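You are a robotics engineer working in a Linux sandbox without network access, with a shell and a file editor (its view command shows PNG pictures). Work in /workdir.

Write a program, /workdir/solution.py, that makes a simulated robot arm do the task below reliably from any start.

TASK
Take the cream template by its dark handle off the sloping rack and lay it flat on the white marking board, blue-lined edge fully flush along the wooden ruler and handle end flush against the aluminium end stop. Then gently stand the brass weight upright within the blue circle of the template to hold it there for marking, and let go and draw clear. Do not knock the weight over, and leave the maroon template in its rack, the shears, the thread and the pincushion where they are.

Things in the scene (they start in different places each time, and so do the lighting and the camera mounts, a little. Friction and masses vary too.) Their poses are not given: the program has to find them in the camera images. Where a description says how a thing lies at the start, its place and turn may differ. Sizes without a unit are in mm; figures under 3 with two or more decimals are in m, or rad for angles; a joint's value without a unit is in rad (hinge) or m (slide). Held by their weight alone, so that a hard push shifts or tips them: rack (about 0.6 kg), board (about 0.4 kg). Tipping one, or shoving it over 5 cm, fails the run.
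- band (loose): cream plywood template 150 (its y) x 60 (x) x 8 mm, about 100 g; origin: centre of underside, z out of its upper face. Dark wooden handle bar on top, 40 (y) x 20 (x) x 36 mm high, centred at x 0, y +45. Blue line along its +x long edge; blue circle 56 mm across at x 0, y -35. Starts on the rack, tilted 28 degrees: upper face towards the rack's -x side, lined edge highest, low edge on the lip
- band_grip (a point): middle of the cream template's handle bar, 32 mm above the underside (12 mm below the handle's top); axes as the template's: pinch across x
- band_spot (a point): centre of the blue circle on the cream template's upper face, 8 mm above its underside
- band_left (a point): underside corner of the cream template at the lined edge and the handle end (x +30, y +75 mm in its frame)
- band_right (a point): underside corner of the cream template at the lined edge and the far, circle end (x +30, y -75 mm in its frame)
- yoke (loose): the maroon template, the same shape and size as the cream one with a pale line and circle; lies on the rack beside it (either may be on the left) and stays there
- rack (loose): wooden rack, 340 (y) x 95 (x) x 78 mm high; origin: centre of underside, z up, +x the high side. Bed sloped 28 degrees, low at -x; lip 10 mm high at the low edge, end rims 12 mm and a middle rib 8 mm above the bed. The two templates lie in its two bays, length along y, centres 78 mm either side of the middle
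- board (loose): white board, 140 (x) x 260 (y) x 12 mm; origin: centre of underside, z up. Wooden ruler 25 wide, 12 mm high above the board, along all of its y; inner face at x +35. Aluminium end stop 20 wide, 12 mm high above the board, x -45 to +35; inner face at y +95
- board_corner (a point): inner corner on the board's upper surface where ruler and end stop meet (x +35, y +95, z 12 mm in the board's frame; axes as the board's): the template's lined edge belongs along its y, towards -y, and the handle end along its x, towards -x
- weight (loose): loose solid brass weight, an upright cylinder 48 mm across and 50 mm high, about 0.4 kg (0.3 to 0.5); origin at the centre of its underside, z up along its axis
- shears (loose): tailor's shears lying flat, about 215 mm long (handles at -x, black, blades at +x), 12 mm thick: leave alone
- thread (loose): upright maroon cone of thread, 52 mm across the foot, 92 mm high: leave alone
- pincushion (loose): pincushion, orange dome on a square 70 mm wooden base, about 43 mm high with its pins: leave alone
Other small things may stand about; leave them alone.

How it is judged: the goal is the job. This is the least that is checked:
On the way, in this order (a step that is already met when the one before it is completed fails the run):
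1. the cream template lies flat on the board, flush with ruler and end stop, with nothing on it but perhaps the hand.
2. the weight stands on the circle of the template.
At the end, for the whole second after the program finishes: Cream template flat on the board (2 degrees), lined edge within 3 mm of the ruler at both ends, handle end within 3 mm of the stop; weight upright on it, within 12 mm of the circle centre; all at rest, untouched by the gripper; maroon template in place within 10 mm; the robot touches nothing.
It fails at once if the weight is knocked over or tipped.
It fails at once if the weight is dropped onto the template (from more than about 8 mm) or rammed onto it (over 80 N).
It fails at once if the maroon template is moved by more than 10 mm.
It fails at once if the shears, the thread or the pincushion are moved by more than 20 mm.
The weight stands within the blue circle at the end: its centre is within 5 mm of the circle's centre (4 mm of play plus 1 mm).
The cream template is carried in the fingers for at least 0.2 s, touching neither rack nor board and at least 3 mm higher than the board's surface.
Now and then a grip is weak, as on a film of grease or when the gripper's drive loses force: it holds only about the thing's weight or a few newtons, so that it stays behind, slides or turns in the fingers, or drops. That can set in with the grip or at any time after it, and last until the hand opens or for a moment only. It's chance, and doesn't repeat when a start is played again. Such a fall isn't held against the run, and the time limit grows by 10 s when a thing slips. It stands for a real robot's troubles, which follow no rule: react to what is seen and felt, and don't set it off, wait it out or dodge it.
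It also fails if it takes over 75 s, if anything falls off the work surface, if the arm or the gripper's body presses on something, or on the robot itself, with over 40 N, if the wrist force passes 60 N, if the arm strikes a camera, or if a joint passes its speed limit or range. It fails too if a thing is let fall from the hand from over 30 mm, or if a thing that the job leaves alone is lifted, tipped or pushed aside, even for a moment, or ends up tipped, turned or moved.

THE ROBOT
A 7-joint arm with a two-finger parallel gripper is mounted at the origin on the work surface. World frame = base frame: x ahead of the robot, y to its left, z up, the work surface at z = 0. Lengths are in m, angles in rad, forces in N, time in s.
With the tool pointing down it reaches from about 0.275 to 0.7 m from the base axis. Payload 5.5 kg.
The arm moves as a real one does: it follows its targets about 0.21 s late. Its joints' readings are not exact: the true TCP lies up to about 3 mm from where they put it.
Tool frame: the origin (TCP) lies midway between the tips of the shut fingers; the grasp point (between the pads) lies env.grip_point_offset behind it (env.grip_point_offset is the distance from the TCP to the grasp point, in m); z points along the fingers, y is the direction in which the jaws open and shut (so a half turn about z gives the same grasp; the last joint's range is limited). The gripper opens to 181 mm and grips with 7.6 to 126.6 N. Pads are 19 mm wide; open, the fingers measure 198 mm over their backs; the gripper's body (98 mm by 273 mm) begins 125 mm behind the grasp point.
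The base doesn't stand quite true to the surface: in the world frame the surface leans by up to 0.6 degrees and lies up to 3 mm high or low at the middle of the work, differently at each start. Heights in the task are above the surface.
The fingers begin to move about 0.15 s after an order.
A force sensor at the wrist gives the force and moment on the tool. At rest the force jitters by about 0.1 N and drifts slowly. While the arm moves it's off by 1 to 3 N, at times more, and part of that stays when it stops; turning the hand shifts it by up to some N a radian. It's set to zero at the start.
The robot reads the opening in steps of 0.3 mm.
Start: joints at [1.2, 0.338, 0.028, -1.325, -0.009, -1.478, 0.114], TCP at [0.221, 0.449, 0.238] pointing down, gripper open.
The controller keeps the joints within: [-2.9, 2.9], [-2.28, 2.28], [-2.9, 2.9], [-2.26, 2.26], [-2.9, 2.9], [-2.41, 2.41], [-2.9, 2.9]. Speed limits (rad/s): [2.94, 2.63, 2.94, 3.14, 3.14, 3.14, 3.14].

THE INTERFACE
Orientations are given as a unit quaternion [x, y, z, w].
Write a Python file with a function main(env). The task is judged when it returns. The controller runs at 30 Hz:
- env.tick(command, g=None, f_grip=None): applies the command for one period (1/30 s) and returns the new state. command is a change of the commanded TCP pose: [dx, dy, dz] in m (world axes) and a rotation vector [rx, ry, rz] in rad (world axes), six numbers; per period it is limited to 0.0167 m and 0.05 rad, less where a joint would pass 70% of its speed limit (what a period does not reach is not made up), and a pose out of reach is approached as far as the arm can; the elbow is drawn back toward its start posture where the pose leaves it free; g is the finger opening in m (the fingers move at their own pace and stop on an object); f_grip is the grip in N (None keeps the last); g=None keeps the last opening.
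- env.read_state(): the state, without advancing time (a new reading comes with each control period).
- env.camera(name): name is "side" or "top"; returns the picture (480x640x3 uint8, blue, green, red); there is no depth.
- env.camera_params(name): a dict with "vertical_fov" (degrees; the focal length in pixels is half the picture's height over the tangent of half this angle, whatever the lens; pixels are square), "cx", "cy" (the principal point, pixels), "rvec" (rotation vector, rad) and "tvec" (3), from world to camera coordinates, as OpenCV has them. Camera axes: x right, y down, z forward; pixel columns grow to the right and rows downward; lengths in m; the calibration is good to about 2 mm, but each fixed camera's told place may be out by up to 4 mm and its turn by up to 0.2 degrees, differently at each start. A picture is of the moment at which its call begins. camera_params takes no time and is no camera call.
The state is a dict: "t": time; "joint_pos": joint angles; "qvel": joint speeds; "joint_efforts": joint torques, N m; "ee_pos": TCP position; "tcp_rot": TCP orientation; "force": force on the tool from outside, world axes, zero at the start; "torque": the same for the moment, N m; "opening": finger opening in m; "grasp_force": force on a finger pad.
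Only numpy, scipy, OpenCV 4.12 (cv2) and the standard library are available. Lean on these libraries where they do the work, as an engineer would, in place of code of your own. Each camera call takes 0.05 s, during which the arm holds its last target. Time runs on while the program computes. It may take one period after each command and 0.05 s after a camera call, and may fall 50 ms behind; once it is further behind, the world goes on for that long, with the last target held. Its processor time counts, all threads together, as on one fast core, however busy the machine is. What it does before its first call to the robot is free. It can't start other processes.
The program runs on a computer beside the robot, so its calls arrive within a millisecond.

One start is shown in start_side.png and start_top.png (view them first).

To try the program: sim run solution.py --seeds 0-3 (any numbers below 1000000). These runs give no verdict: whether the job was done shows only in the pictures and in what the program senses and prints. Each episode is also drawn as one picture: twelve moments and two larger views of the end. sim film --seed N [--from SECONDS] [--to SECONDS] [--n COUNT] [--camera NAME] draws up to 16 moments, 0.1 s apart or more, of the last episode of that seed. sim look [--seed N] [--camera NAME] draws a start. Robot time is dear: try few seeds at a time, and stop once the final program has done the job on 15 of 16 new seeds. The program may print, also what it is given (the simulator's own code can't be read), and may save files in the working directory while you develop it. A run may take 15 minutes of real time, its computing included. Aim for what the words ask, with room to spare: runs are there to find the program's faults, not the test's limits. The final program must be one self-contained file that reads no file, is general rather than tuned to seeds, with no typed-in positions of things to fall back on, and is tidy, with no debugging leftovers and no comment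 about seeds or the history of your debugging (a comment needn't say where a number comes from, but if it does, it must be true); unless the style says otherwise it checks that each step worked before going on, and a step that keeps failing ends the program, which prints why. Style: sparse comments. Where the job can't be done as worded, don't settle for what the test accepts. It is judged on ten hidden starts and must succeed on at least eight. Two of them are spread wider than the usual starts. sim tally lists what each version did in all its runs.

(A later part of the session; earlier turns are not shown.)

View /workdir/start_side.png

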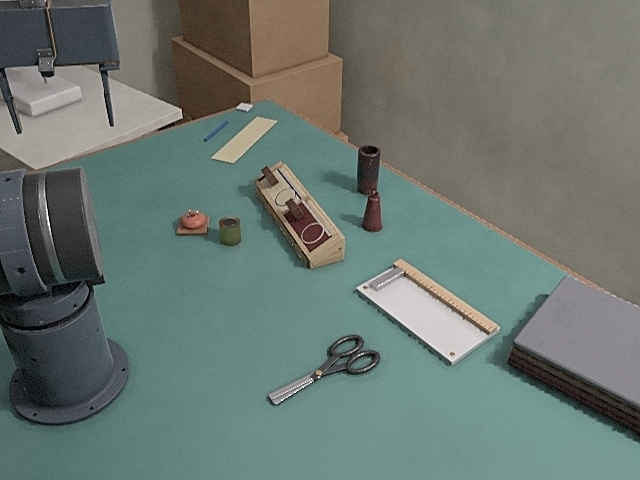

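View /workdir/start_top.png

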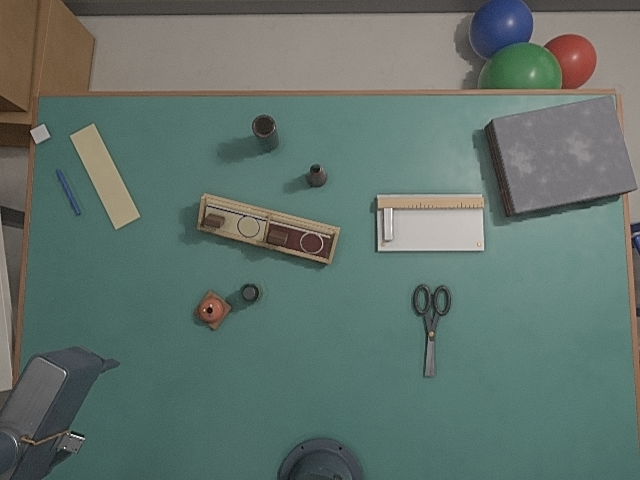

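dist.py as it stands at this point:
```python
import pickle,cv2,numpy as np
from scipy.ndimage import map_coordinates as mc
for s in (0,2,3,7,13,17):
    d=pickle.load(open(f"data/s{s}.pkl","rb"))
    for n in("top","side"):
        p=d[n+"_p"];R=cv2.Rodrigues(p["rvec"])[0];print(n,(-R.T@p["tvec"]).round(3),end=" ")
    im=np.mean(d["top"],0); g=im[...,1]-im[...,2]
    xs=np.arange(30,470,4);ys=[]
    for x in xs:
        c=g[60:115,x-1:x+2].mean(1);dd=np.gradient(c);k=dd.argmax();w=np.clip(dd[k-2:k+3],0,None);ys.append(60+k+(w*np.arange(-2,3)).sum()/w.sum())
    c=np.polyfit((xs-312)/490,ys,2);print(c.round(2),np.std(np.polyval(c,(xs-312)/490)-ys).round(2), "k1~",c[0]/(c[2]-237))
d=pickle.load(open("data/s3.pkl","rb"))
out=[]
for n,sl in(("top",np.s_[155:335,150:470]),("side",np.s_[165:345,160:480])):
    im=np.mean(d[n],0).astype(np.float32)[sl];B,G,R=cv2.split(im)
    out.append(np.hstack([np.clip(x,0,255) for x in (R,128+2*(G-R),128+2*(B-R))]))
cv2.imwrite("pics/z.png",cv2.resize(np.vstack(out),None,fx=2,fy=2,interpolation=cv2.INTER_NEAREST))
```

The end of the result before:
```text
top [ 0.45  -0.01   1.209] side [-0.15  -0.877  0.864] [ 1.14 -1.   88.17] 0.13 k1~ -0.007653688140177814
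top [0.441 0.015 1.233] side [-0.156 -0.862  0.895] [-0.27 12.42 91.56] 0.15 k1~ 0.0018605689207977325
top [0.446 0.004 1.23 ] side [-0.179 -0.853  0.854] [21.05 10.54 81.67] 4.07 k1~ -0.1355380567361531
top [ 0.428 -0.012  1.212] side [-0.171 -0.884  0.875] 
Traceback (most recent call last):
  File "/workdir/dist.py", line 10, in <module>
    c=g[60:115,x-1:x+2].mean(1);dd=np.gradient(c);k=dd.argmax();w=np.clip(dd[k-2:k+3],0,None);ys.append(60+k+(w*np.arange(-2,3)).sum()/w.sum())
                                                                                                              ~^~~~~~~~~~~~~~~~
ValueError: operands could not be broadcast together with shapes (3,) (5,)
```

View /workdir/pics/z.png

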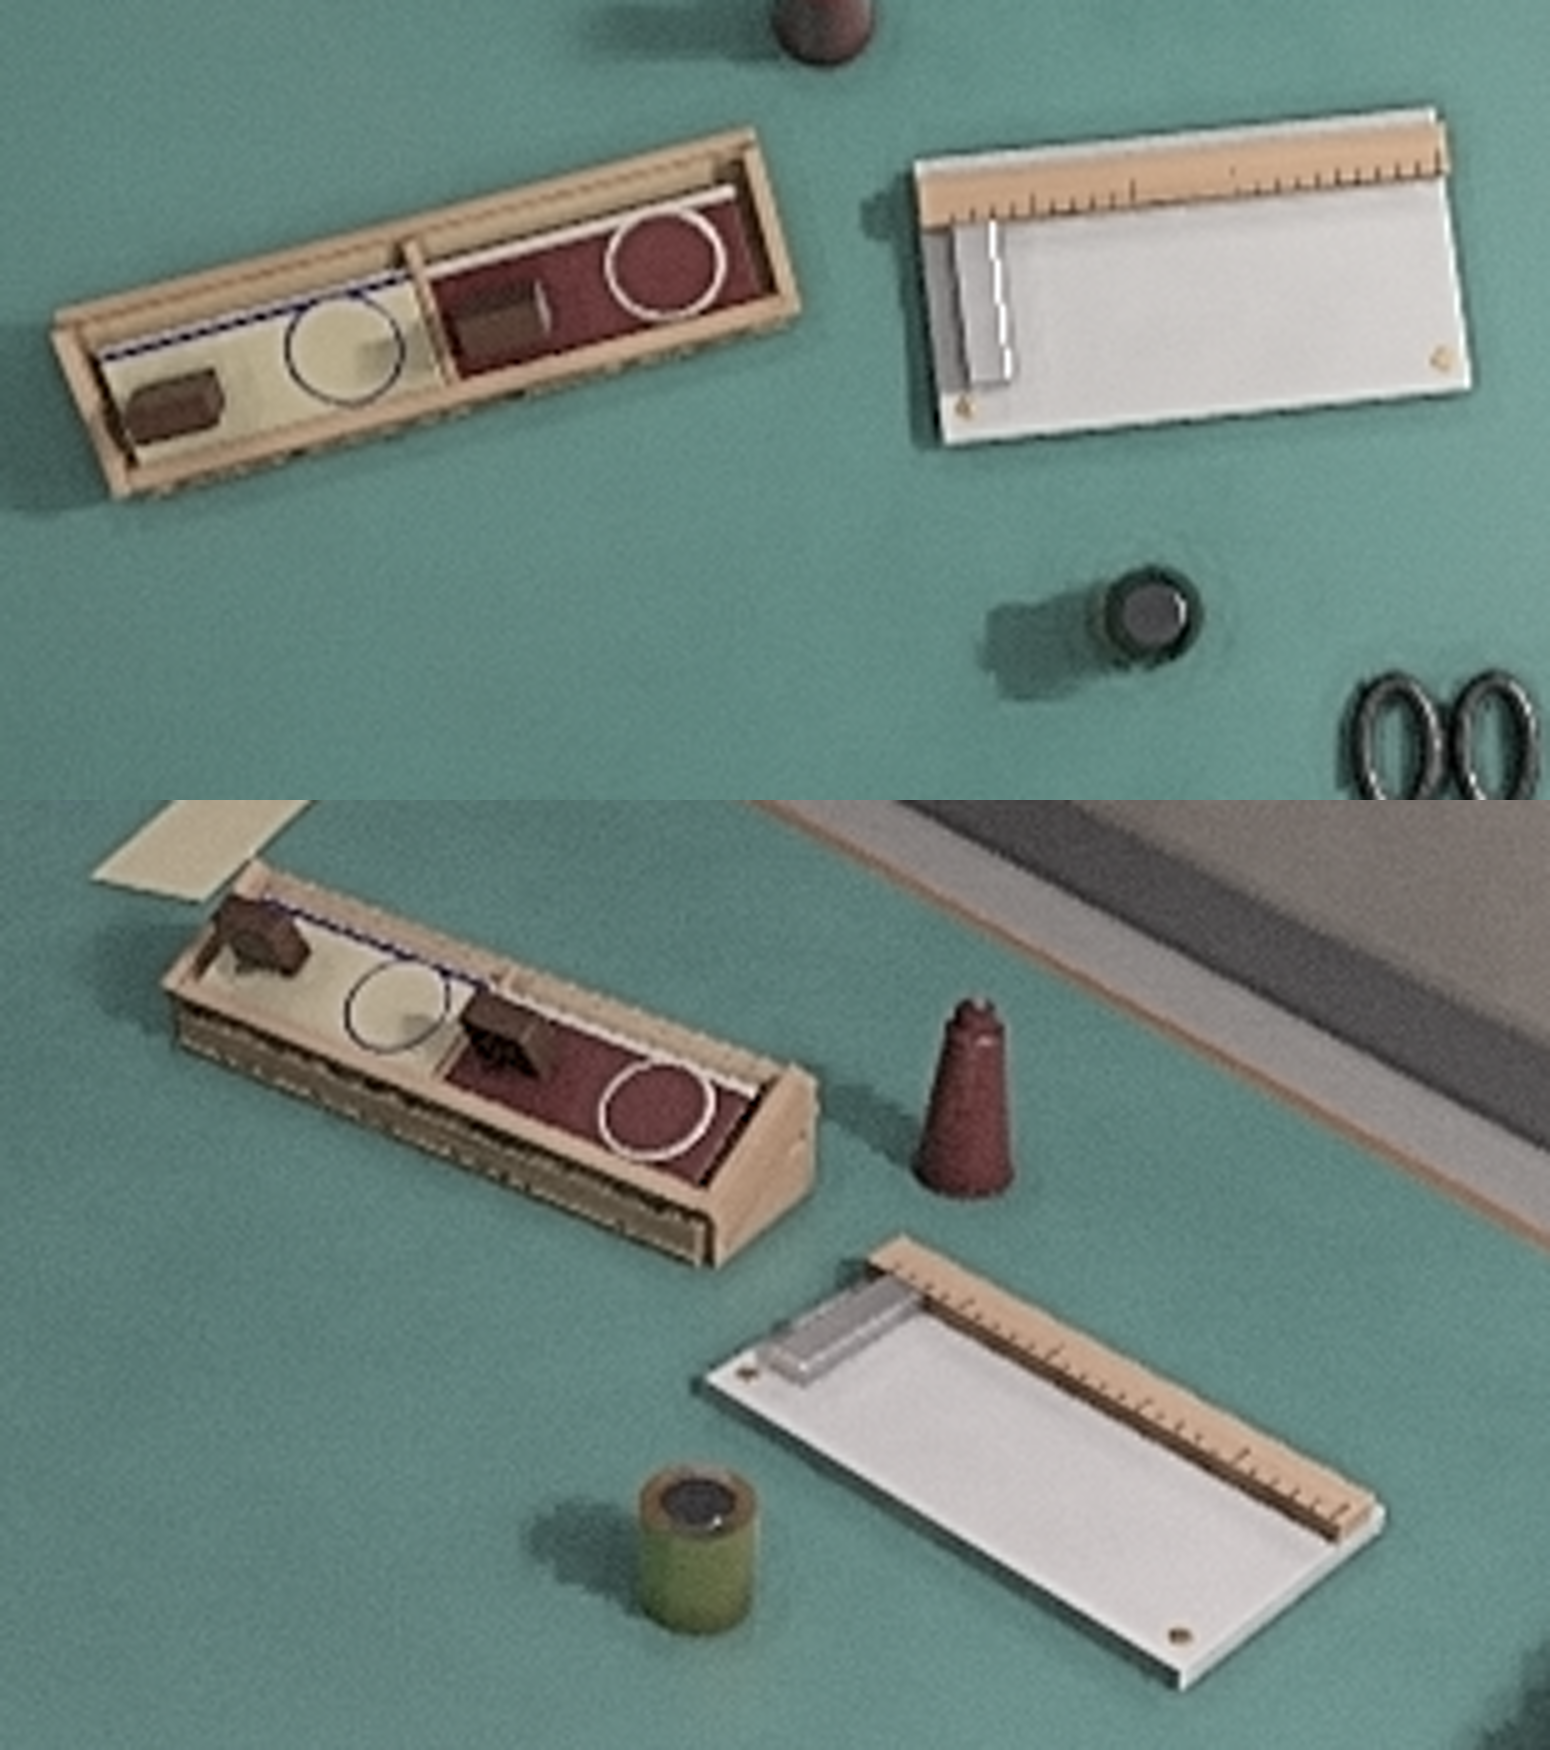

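```bash
cd /workdir; sed -i 's/for s in (0,2,3,7,13,17):/for s in (0,):/' dist.py; python3 dist.py
```

View /workdir/pics/z.png

```text
top [ 0.45  -0.01   1.209] side [-0.15  -0.877  0.864] [ 1.14 -1.   88.17] 0.13 k1~ -0.007653688140177814
[ WARN:0@0.267] global loadsave.cpp:1063 imwrite_ Unsupported depth image for selected encoder is fallbacked to CV_8U.
```

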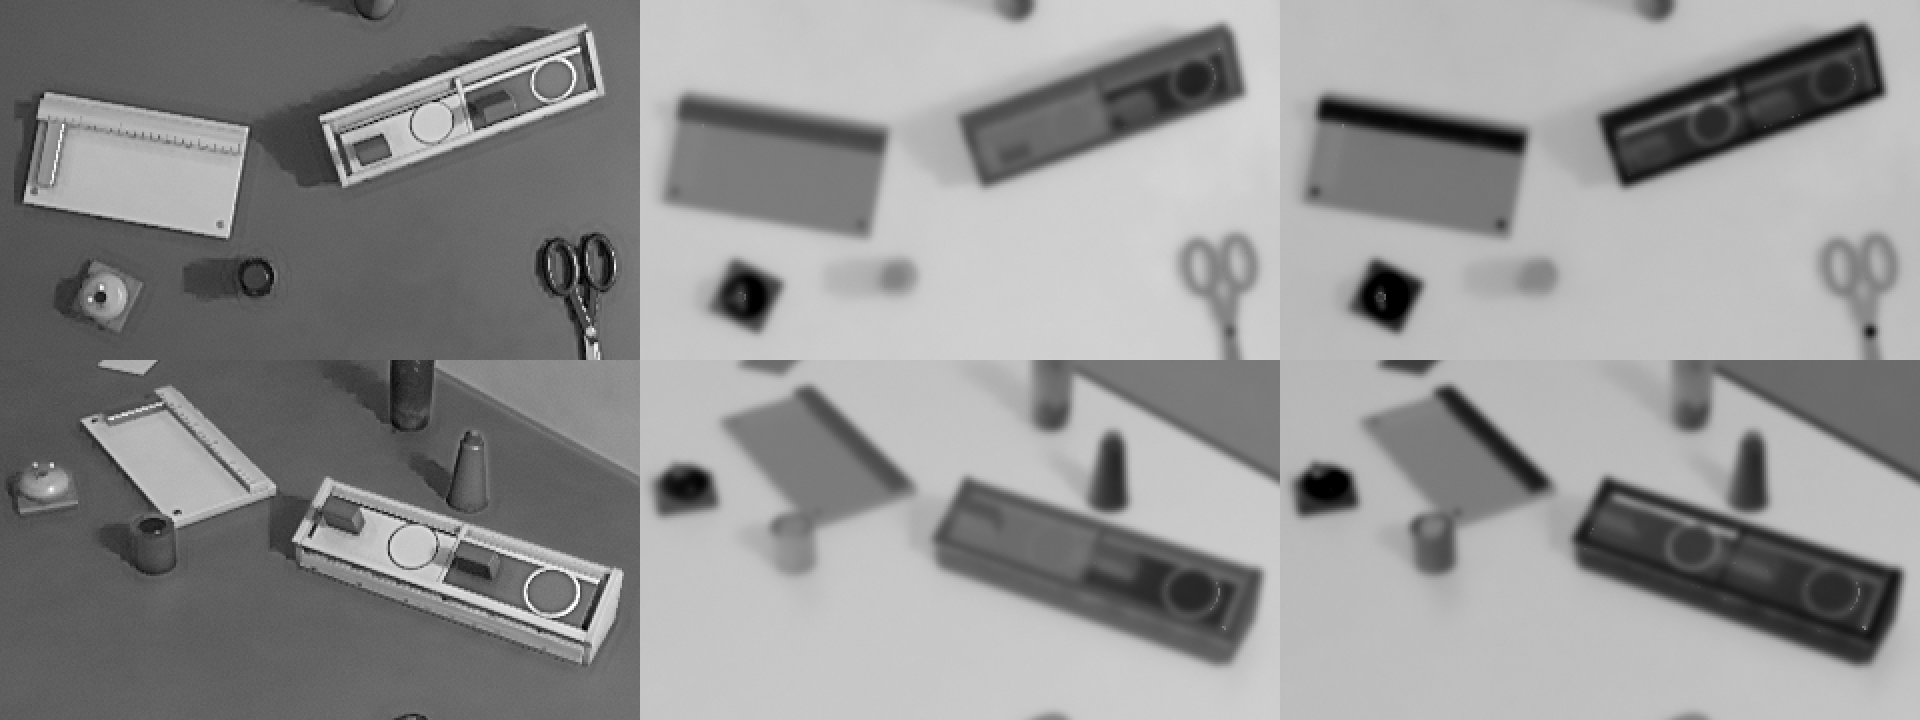

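```bash
cd /workdir; cat > vis.py <<'E'
import cv2
import numpy as np
from scipy.spatial.transform import Rotation

cv2.setNumThreads(1)

MM = 1e-3
UP = np.array([0.0, 0.0, 1.0])
RACK_TILT = np.radians(28)
BOARD_TOP = 12 * MM
PLATE = 8 * MM
SPOT = np.array([0, -35, 8]) * MM
RING_RADIUS = 28 * MM
LINE_X = 27 * MM
SEAT = np.array([5, 20, 12]) * MM  # template origin in the board's frame when flush
WEIGHT_HEIGHT = 50 * MM
WEIGHT_RADIUS = 24 * MM
CAP_RADIUS = 15 * MM  # dark disc on top of the weight
AREA_X, AREA_Y = (0.15, 0.85), (-0.55, 0.55)


class Pose:
    def __init__(self, p, R=np.eye(3)):
        self.p, self.R = np.array(p, float), R

    def __call__(self, points):
        return np.asarray(points) @ self.R.T + self.p

    def __mul__(self, other):
        return Pose(self(other.p), self.R @ other.R)

    def inv(self):
        return Pose(-self.p @ self.R, self.R.T)

    def shifted(self, d):
        return Pose(self.p + d, self.R)

    @property
    def yaw(self):
        return np.arctan2(-self.R[0, 1], self.R[1, 1])

    @property
    def tilt(self):
        return np.arccos(np.clip(self.R[2, 2], -1, 1))


def rot(x=0.0, y=0.0, z=0.0):
    return Rotation.from_rotvec([x, y, z]).as_matrix()


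def rotvec(R):
    return Rotation.from_matrix(R).as_rotvec()


def unit(v):
    return v / np.linalg.norm(v, axis=-1, keepdims=True)


def ramp(x, zero, one):
    return np.clip((x - zero) / (one - zero), 0, 1)


def circle(centre, radius, n):
    a = np.arange(n) * 2 * np.pi / n
    out = np.c_[np.cos(a), np.sin(a), np.zeros(n)]
    return centre + radius * out, out


def segment(a, b, n):
    return np.linspace(a, b, n) * MM


def disc(radius):
    return cv2.getStructuringElement(cv2.MORPH_ELLIPSE, (2 * radius + 1,) * 2)


def sample(image, uv):
    flat = uv.reshape(-1, uv.shape[-2], 2).astype(np.float32)
    parts = [cv2.remap(image, flat[i:i + 30000], None, cv2.INTER_LINEAR)
             for i in range(0, len(flat), 30000)]
    return np.concatenate(parts).reshape(uv.shape[:-1] + image.shape[2:])


class Camera:
    def __init__(self, params):
        self.f = 240 / np.tan(np.radians(params["vertical_fov"]) / 2)
        self.c = np.array([params["cx"], params["cy"]])
        self.R = rot(*np.ravel(params["rvec"]))
        self.centre = -np.ravel(params["tvec"]) @ self.R

    def project(self, points):
        q = (points - self.centre) @ self.R.T
        return self.f * q[..., :2] / q[..., 2:] + self.c

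    def on_plane(self, uv, z):
        ray = np.append((np.asarray(uv) - self.c) / self.f, 1) @ self.R
        return self.centre + np.multiply.outer((z - self.centre[2]) / ray[2], ray)


class View:
    """One picture, split into the channels that tell the things apart."""

    def __init__(self, camera, image):
        self.camera, self.project = camera, camera.project
        b, g, r = cv2.split(image.astype(np.float32))
        self.lum = 0.114 * b + 0.587 * g + 0.299 * r
        self.green, self.warm, self.yellow = g - r, r - b, g - b

    def at(self, channel, points):
        return sample(channel, self.project(points))

    def mat(self):
        return ramp(self.green / (cv2.blur(self.lum, (3, 3)) + 20), 0.06, 0.16)

    def ink(self):
        """Thin dark lines that are bluer than a pale, warm ground."""
        ground = cv2.morphologyEx(self.lum, cv2.MORPH_CLOSE, disc(2))
        warm = cv2.morphologyEx(self.warm, cv2.MORPH_CLOSE, disc(4))
        return (ramp(1 - self.lum / (ground + 1), 0.05, 0.3) * ramp(ground, 60, 100)
                * ramp(warm - self.warm, 2, 9) * ramp(self.yellow, 45, 30) * ramp(self.green, 20, 10))


# A mark is a row of model points with their in-plane normals and a kind:
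# "line" for a dark line, "edge" for a step that gets darker along the normal.

def measure(view, points, normals, kind, reach):
    """Find each point's feature along its image normal; returns pixels, normals, weights."""
    uv = view.project(points)
    along = unit(view.project(points + MM * np.cross(UP, normals[0]) if False else points + MM * normals) - uv)
    n = np.c_[along[:, 1], -along[:, 0]]
    steps = np.arange(-reach - 2, reach + 2.01, 0.5)
    profile = sum(sample(view.lum, (uv + k * along)[:, None] + steps[:, None] * n[:, None])
                  for k in (-0.7, 0, 0.7)) / 3
    if kind == "line":
        ground = np.minimum(profile[:, :-8], profile[:, 8:])
        response = ((profile[:, :-8] + profile[:, 8:]) / 2 - profile[:, 4:-4]) / (ground + 20)
        valid = (ground - profile[:, 4:-4] > 0.08 * ground) & (ground > 70)
    else:
        response = (profile[:, 2:-6] + profile[:, 3:-5] - profile[:, 5:-3] - profile[:, 6:-2]) / 2
        response /= profile[:, 4:-4] + 40
        valid = response > 0.06
    offsets = steps[4:-4]
    k = np.argmax((response * valid * np.exp(-0.5 * (offsets / reach) ** 2))[:, 1:-1], axis=1) + 1
    rows = np.arange(len(k))
    a, b, c = (response[rows, k + j] for j in (-1, 0, 1))
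    shift = np.clip(0.5 * (a - c) / np.minimum(a - 2 * b + c, -1e-6), -1, 1)
    return uv + (offsets[k] + 0.5 * shift)[:, None] * n, n, valid[rows, k] * 1.0


def fit(views, marks, pose, sigma, reaches=(4, 3, 2, 2)):
    """Refine a pose on its marks. sigma is the prior spread of its six freedoms, in its own
    frame. Returns the pose and, for each view, the share of the marks that matched."""
    start, x = pose, np.zeros(6)
    sigma = np.maximum(sigma, 1e-7)
    for reach in reaches:
        found = []
        for view in views:
            for points, tangents, kind in marks(view, pose):
                found.append((view, points, *measure(view, pose(points), tangents @ pose.R.T, kind, reach)))
        for _ in range(3):
            H, g, matched = np.diag(sigma ** -2.0), -x / sigma ** 2, {view: [] for view in views}
            for view, points, target, n, w in found:
                uv = view.project(pose(points))
                error = np.sum((target - uv) * n, axis=1)
                slope = np.stack([np.sum((view.project(pose(points + 1e-5 * e)) - uv) * n, axis=1)
                                  for e in np.eye(3)], axis=1) / 1e-5
                J = np.c_[slope, np.cross(points, slope)]
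                matched[view].append(w * (np.abs(error) < 0.7))
                w = w / (1 + (error / (0.2 * reach)) ** 2) / 0.6 ** 2
                H, g = H + (J.T * w) @ J, g + (J.T * w) @ error
            x = x + np.linalg.solve(H, g)
            pose = start * Pose(x[:3], rot(*x[3:]))
    return pose, np.array([np.concatenate(matched[view]).mean() for view in views])


FLAT = np.array([0.02, 0.02, 0, 0, 0, 0.2])
FREE = np.array([0.02, 0.02, 0.02, 0.2, 0.2, 0.2])


def board_marks(view, pose):
    eye = pose.inv()(view.camera.centre)
    corners = np.array([[70, 130, 12], [-70, 130, 12], [-70, -130, 12], [70, -130, 12]])
    marks = []
    for a, b in zip(corners, np.roll(corners, -1, axis=0)):
        points = segment(a, b, 44)[2:-2]
        tangent = unit(b - a)
        outward = np.cross(tangent, UP)
        sight = eye - points.mean(axis=0)
        lean = sight @ outward / sight[2]
        if outward[0] > 0.5 and lean < -0.5:  # hidden by the ruler
            points = segment([60, -120, 24], [60, 120, 24], 40)
        elif abs(outward[1]) > 0.5:
            points = points[points[:, 0] < 28 * MM]
        if not 0.08 < lean < 0.4:  # a sliver of side face would blur the edge
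            marks.append((points, np.tile(-tangent, (len(points), 1)), "edge"))
    return marks


RING, RING_OUT = circle(SPOT, RING_RADIUS, 60)
RING, RING_OUT = RING[RING[:, 0] < 22 * MM], RING_OUT[RING[:, 0] < 22 * MM]
LINE = np.linspace([LINE_X, -0.07, PLATE], [LINE_X, 0.07, PLATE], 50)
LINE = LINE[np.abs(LINE[:, 1] - SPOT[1]) > 14 * MM]


def template_marks(view, pose):
    return [(RING, np.cross(UP, RING_OUT), "line"), (LINE, np.tile([0, 1, 0], (len(LINE), 1)), "line")]


def grid(step, z):
    x, y = np.meshgrid(np.arange(*AREA_X, step), np.arange(*AREA_Y, step), indexing="ij")
    return np.stack([x, y, np.full_like(x, z)], axis=-1)


def find_board(top):
    step = 6 * MM
    cells = grid(step, BOARD_TOP)
    mat = top.mat()
    wood = ramp(top.warm / (top.lum + 20), 0.08, 0.2)
    white = (1 - mat) * (1 - wood) * ramp(top.lum, 90, 140)
    plan = top.at(cv2.blur(cv2.merge([white, wood, mat]), (2, 2)), cells)
    u, v = np.meshgrid(*[np.arange(-28, 29) * step / MM] * 2, indexing="ij")
    best = (0, None)
    for yaw in np.radians(np.arange(-180, 180, 6)):
        x, y = u * np.cos(yaw) + v * np.sin(yaw), v * np.cos(yaw) - u * np.sin(yaw)
        inside = (abs(x) < 70) & (abs(y) < 130)
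        parts = [inside & (x < 35), inside & (x > 35) & (x < 60), ~inside & (abs(x) < 85) & (abs(y) < 145)]
        kernel = cv2.merge([(part / part.sum()).astype(np.float32) for part in parts])
        _, score, _, (j, i) = cv2.minMaxLoc(cv2.matchTemplate(plan, kernel, cv2.TM_CCORR))
        if score > best[0]:
            best = score, Pose(cells[i + 28, j + 28] * [1, 1, 0], rot(z=yaw))
    return best


def peaks(score, count, radius):
    score = score.copy()
    for _ in range(count):
        where = cv2.minMaxLoc(score)[3]
        cv2.circle(score, where, radius, float(score.min()), -1)
        yield where


def find_template(top, side):
    """Search for the blue ring from above, then for its height and tilt, then for the line."""
    views = top, side
    inks = [cv2.GaussianBlur(view.ink(), (0, 0), 1.0) for view in views]

    def score(points):
        return sum(view.at(ink, points).mean(axis=-1) for view, ink in zip(views, inks))

    radius = top.camera.f * RING_RADIUS / top.camera.centre[2]
    r = np.hypot(*np.mgrid[-16:17, -16:17])
    rim, inside = np.exp(-0.5 * ((r - radius) / 1.2) ** 2), r < radius - 4
    rings = cv2.filter2D(inks[0], -1, rim / rim.sum() - inside / inside.sum())
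    lean = np.radians(np.mgrid[-40:41:10, -40:41:10].reshape(2, -1).T)
    tilts = Rotation.from_rotvec(np.c_[lean, np.zeros(len(lean))]).as_matrix()
    hoop = circle(np.zeros(3), RING_RADIUS, 24)[0] @ tilts.transpose(0, 2, 1)
    turns = Rotation.from_euler("z", np.arange(0, 360, 2), degrees=True).as_matrix()
    best = (0, None)
    for uv in peaks(rings, 3, 8):
        centres = top.camera.on_plane(uv, np.arange(0, 0.11, 3 * MM))
        centres = (centres[:, None] + np.array([[0, -3, 0], [0, 0, 0], [0, 3, 0]]) * MM).reshape(-1, 3)
        scores = score(centres[:, None, None] + hoop)
        i, j = np.unravel_index(scores.argmax(), scores.shape)
        frames = tilts[j] @ turns
        R = frames[score(centres[i] + (LINE - SPOT) @ frames.transpose(0, 2, 1)).argmax()]
        pose, _ = fit(views, template_marks, Pose(centres[i] - R @ SPOT, R), FREE)
        quality = score(pose(RING)[None])[0] * score(pose(LINE)[None])[0]
        if quality > best[0]:
            best = quality, pose
    return best
E
cat > t1.py <<'E'
import pickle,time
from vis import *
def load(s):
    d=pickle.load(open(f"data/s{s}.pkl","rb"))
    return [View(Camera(d[n+"_p"]),d[n][0]) for n in("top","side")],[d[n][0] for n in("top","side")]
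def crop(v,im,c,pts,h=75,k=3):
    u=np.round(v.project(c)).astype(int); o=u-h
    x=cv2.resize(cv2.getRectSubPix(im,(2*h+1,2*h+1),tuple(map(float,u))),None,fx=k,fy=k,interpolation=cv2.INTER_CUBIC)
    for p in (v.project(pts)-o+.5)*k-.5: cv2.circle(x,tuple(np.round(p*16).astype(int)),8,(0,0,255),-1,cv2.LINE_AA,4)
    return x
if __name__=="__main__":
  np.set_printoptions(precision=2,suppress=True,linewidth=200)
  rows=[]
  for s in range(20):
    V,I=load(s);t=time.time()
    sc,b=find_board(V[0]);t1=time.time()
    bt,m=fit(V[:1],board_marks,b,FLAT,(5,3,2,2));bs,m2=fit(V[1:],board_marks,bt,FLAT,(7,5,3,2,2))
    mid=(bt.p+bs.p)/2
    V[0].camera.centre+=mid-bt.p;V[1].camera.centre+=mid-bs.p
    b=Pose(mid,bt.R)
    t2=time.time();q,T=find_template(*V);t3=time.time()
    T,m3=fit(V,template_marks,T,FREE,(2,2))
    print(s,round(sc,2),mid*1e3,(bs.p-bt.p)*1e3,np.degrees([bt.yaw,bs.yaw-bt.yaw]),m,m2,"|",round(q,2),T.p*1e3,np.degrees(Rotation.from_matrix(T.R).as_euler("ZXY")),m3,np.array([t1-t,t2-t1,t3-t2]))
    if s<4: rows.append(np.hstack([crop(v,i,b.p,b(np.vstack([m[0] for m in board_marks(v,b)]))) for v,i in zip(V,I)]+[crop(v,i,T.p,T(np.vstack([RING,LINE])),45,5)[:453,:453] for v,i in zip(V,I)]))
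  cv2.imwrite("pics/z.png",np.vstack(rows))
E
python3 t1.py
```

View /workdir/pics/z.png

```text
0 2.79 [ 651.87 -172.68    0.  ] [-7.52 -9.93  0.  ] [ 5.59 -0.13] [0.98] [0.78] | 0.84 [603.3 269.8  50.3] [ 14.38  -2.74 -28.91] [0.76 0.78] [0.15 0.02 0.11]
1 2.71 [537.03 272.47   0.  ] [  3.12 -12.59   0.  ] [-2.21 -0.01] [0.9] [0.86] | 0.76 [ 631.72 -194.64   43.55] [  0.08  -0.36 -21.95] [0.55 0.86] [0.15 0.02 0.1 ]
2 2.77 [ 545.21 -274.66    0.  ] [-0.24 -5.32  0.  ] [-11.46  -0.05] [1.] [0.5] | 0.92 [623.24 172.37  50.71] [ -1.63  -2.83 -30.35] [0.75 0.86] [0.14 0.02 0.09]
3 2.7 [545.37 249.03   0.  ] [ -5.94 -20.47   0.  ] [-8.62  0.89] [1.] [0.75] | 0.94 [582.75 -79.45  79.9 ] [20.49 -0.63 37.7 ] [0.64 0.99] [0.14 0.02 0.09]
4 2.8 [603.03 212.12   0.  ] [ -3.4  -15.79   0.  ] [-0.85  0.1 ] [0.98] [0.96] | 0.74 [ 498.76 -145.99   50.15] [-13.8   -0.8  -10.38] [0.63 0.74] [0.14 0.02 0.09]
5 2.81 [ 636.61 -227.31    0.  ] [-1.92 -1.39  0.  ] [ 5.34 -0.19] [0.99] [0.79] | 0.81 [572.64 285.05  49.55] [ 15.35  -2.4  -31.01] [0.78 0.79] [0.14 0.02 0.08]
6 2.69 [509.77 246.89   0.  ] [10.7  -4.83  0.  ] [-11.24   0.19] [0.87] [0.5] | 0.45 [ 577.59 -108.94   50.64] [ -9.8  -20.86  22.91] [0.92 0.15] [0.14 0.02 0.09]
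7 2.72 [503.52 278.39   0.  ] [-0.32 -8.27  0.  ] [ 8.13 -0.13] [1.] [0.78] | 0.63 [ 582.59 -117.86   49.58] [-18.91   0.69  16.85] [0.86 0.49] [0.14 0.02 0.09]
8 2.78 [ 646.65 -217.68    0.  ] [-2.84 -0.87  0.  ] [12.34  0.01] [1.] [1.] | 0.83 [520.87 175.74  43.21] [ -6.84  -0.59 -32.29] [0.87 0.64] [0.15 0.02 0.1 ]
9 2.76 [593.27 224.09   0.  ] [-12.06 -10.3   -0.  ] [7.01 0.24] [0.99] [0.8] | 0.49 [ 596.81 -262.76   24.25] [-34.53 -28.48 -21.22] [0.49 0.64] [0.15 0.02 0.09]
10 2.7 [587.33 194.42   0.  ] [-5.47 -5.82  0.  ] [-4.17 -0.07] [0.96] [0.98] | 0.56 [ 515.35 -335.73   13.98] [-40.85 -32.95  -9.66] [0.69 0.59] [0.15 0.02 0.09]
11 2.72 [ 573.43 -241.27    0.  ] [ 2.23 -6.42  0.  ] [-9.26  0.1 ] [1.] [0.5] | 0.83 [459.65  -1.63  52.98] [-36.9   -0.02 -33.22] [0.84 0.83] [0.15 0.02 0.1 ]
12 2.75 [513.51 251.24   0.  ] [ -6.14 -13.12   0.  ] [-8.45  0.53] [1.] [0.59] | 0.55 [ 569.33 -190.47   60.75] [-31.47  11.93 -23.93] [0.79 0.3 ] [0.15 0.02 0.1 ]
13 2.66 [503.35 177.92   0.  ] [-10.4  -16.89   0.  ] [-8.55 -0.2 ] [0.95] [0.68] | 0.49 [ 526.7  -317.99   21.93] [-34.95 -29.5  -18.63] [0.54 0.63] [0.15 0.02 0.1 ]
14 2.77 [568.8 234.9   0. ] [ -0.83 -16.83   0.  ] [5.5  0.32] [0.91] [0.8] | 0.87 [672.47 -49.3   80.34] [-7.48 -5.61 44.01] [0.36 1.  ] [0.15 0.02 0.1 ]
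15 2.7 [ 533.53 -253.25    0.  ] [-6.77 -7.56  0.  ] [-3.96 -0.21] [1.] [1.] | 0.84 [550.89 101.86  45.47] [-11.1   -0.4  -33.41] [0.92 0.8 ] [0.15 0.02 0.1 ]
16 2.7 [578.29  72.16   0.  ] [-0.39 -6.58 -0.  ] [2.96 0.49] [0.73] [0.48] | 1.12 [ 549.26 -375.48   54.42] [-24.11  -2.22 -34.8 ] [0.79 0.78] [0.15 0.02 0.1 ]
17 2.65 [ 486.32 -224.24    0.  ] [ 2.36 -6.61  0.  ] [-9.67  0.05] [1.] [0.5] | 1.05 [532.01 237.1   81.58] [ 3.28  0.37 45.76] [0.61 0.99] [0.15 0.02 0.1 ]
18 2.74 [ 511.53 -192.95    0.  ] [-2.04 -6.09  0.  ] [-7.89  0.07] [1.] [0.52] | 0.95 [550.62 145.05  82.49] [ 8.59 -0.02 42.9 ] [0.63 0.98] [0.15 0.02 0.1 ]
19 2.71 [533.12 257.09   0.  ] [ -5.99 -16.3    0.  ] [0.78 0.3 ] [0.94] [0.89] | 0.47 [ 530.31 -260.19   47.64] [-11.07 -29.33  24.31] [0.85 0.13] [0.15 0.02 0.09]
```

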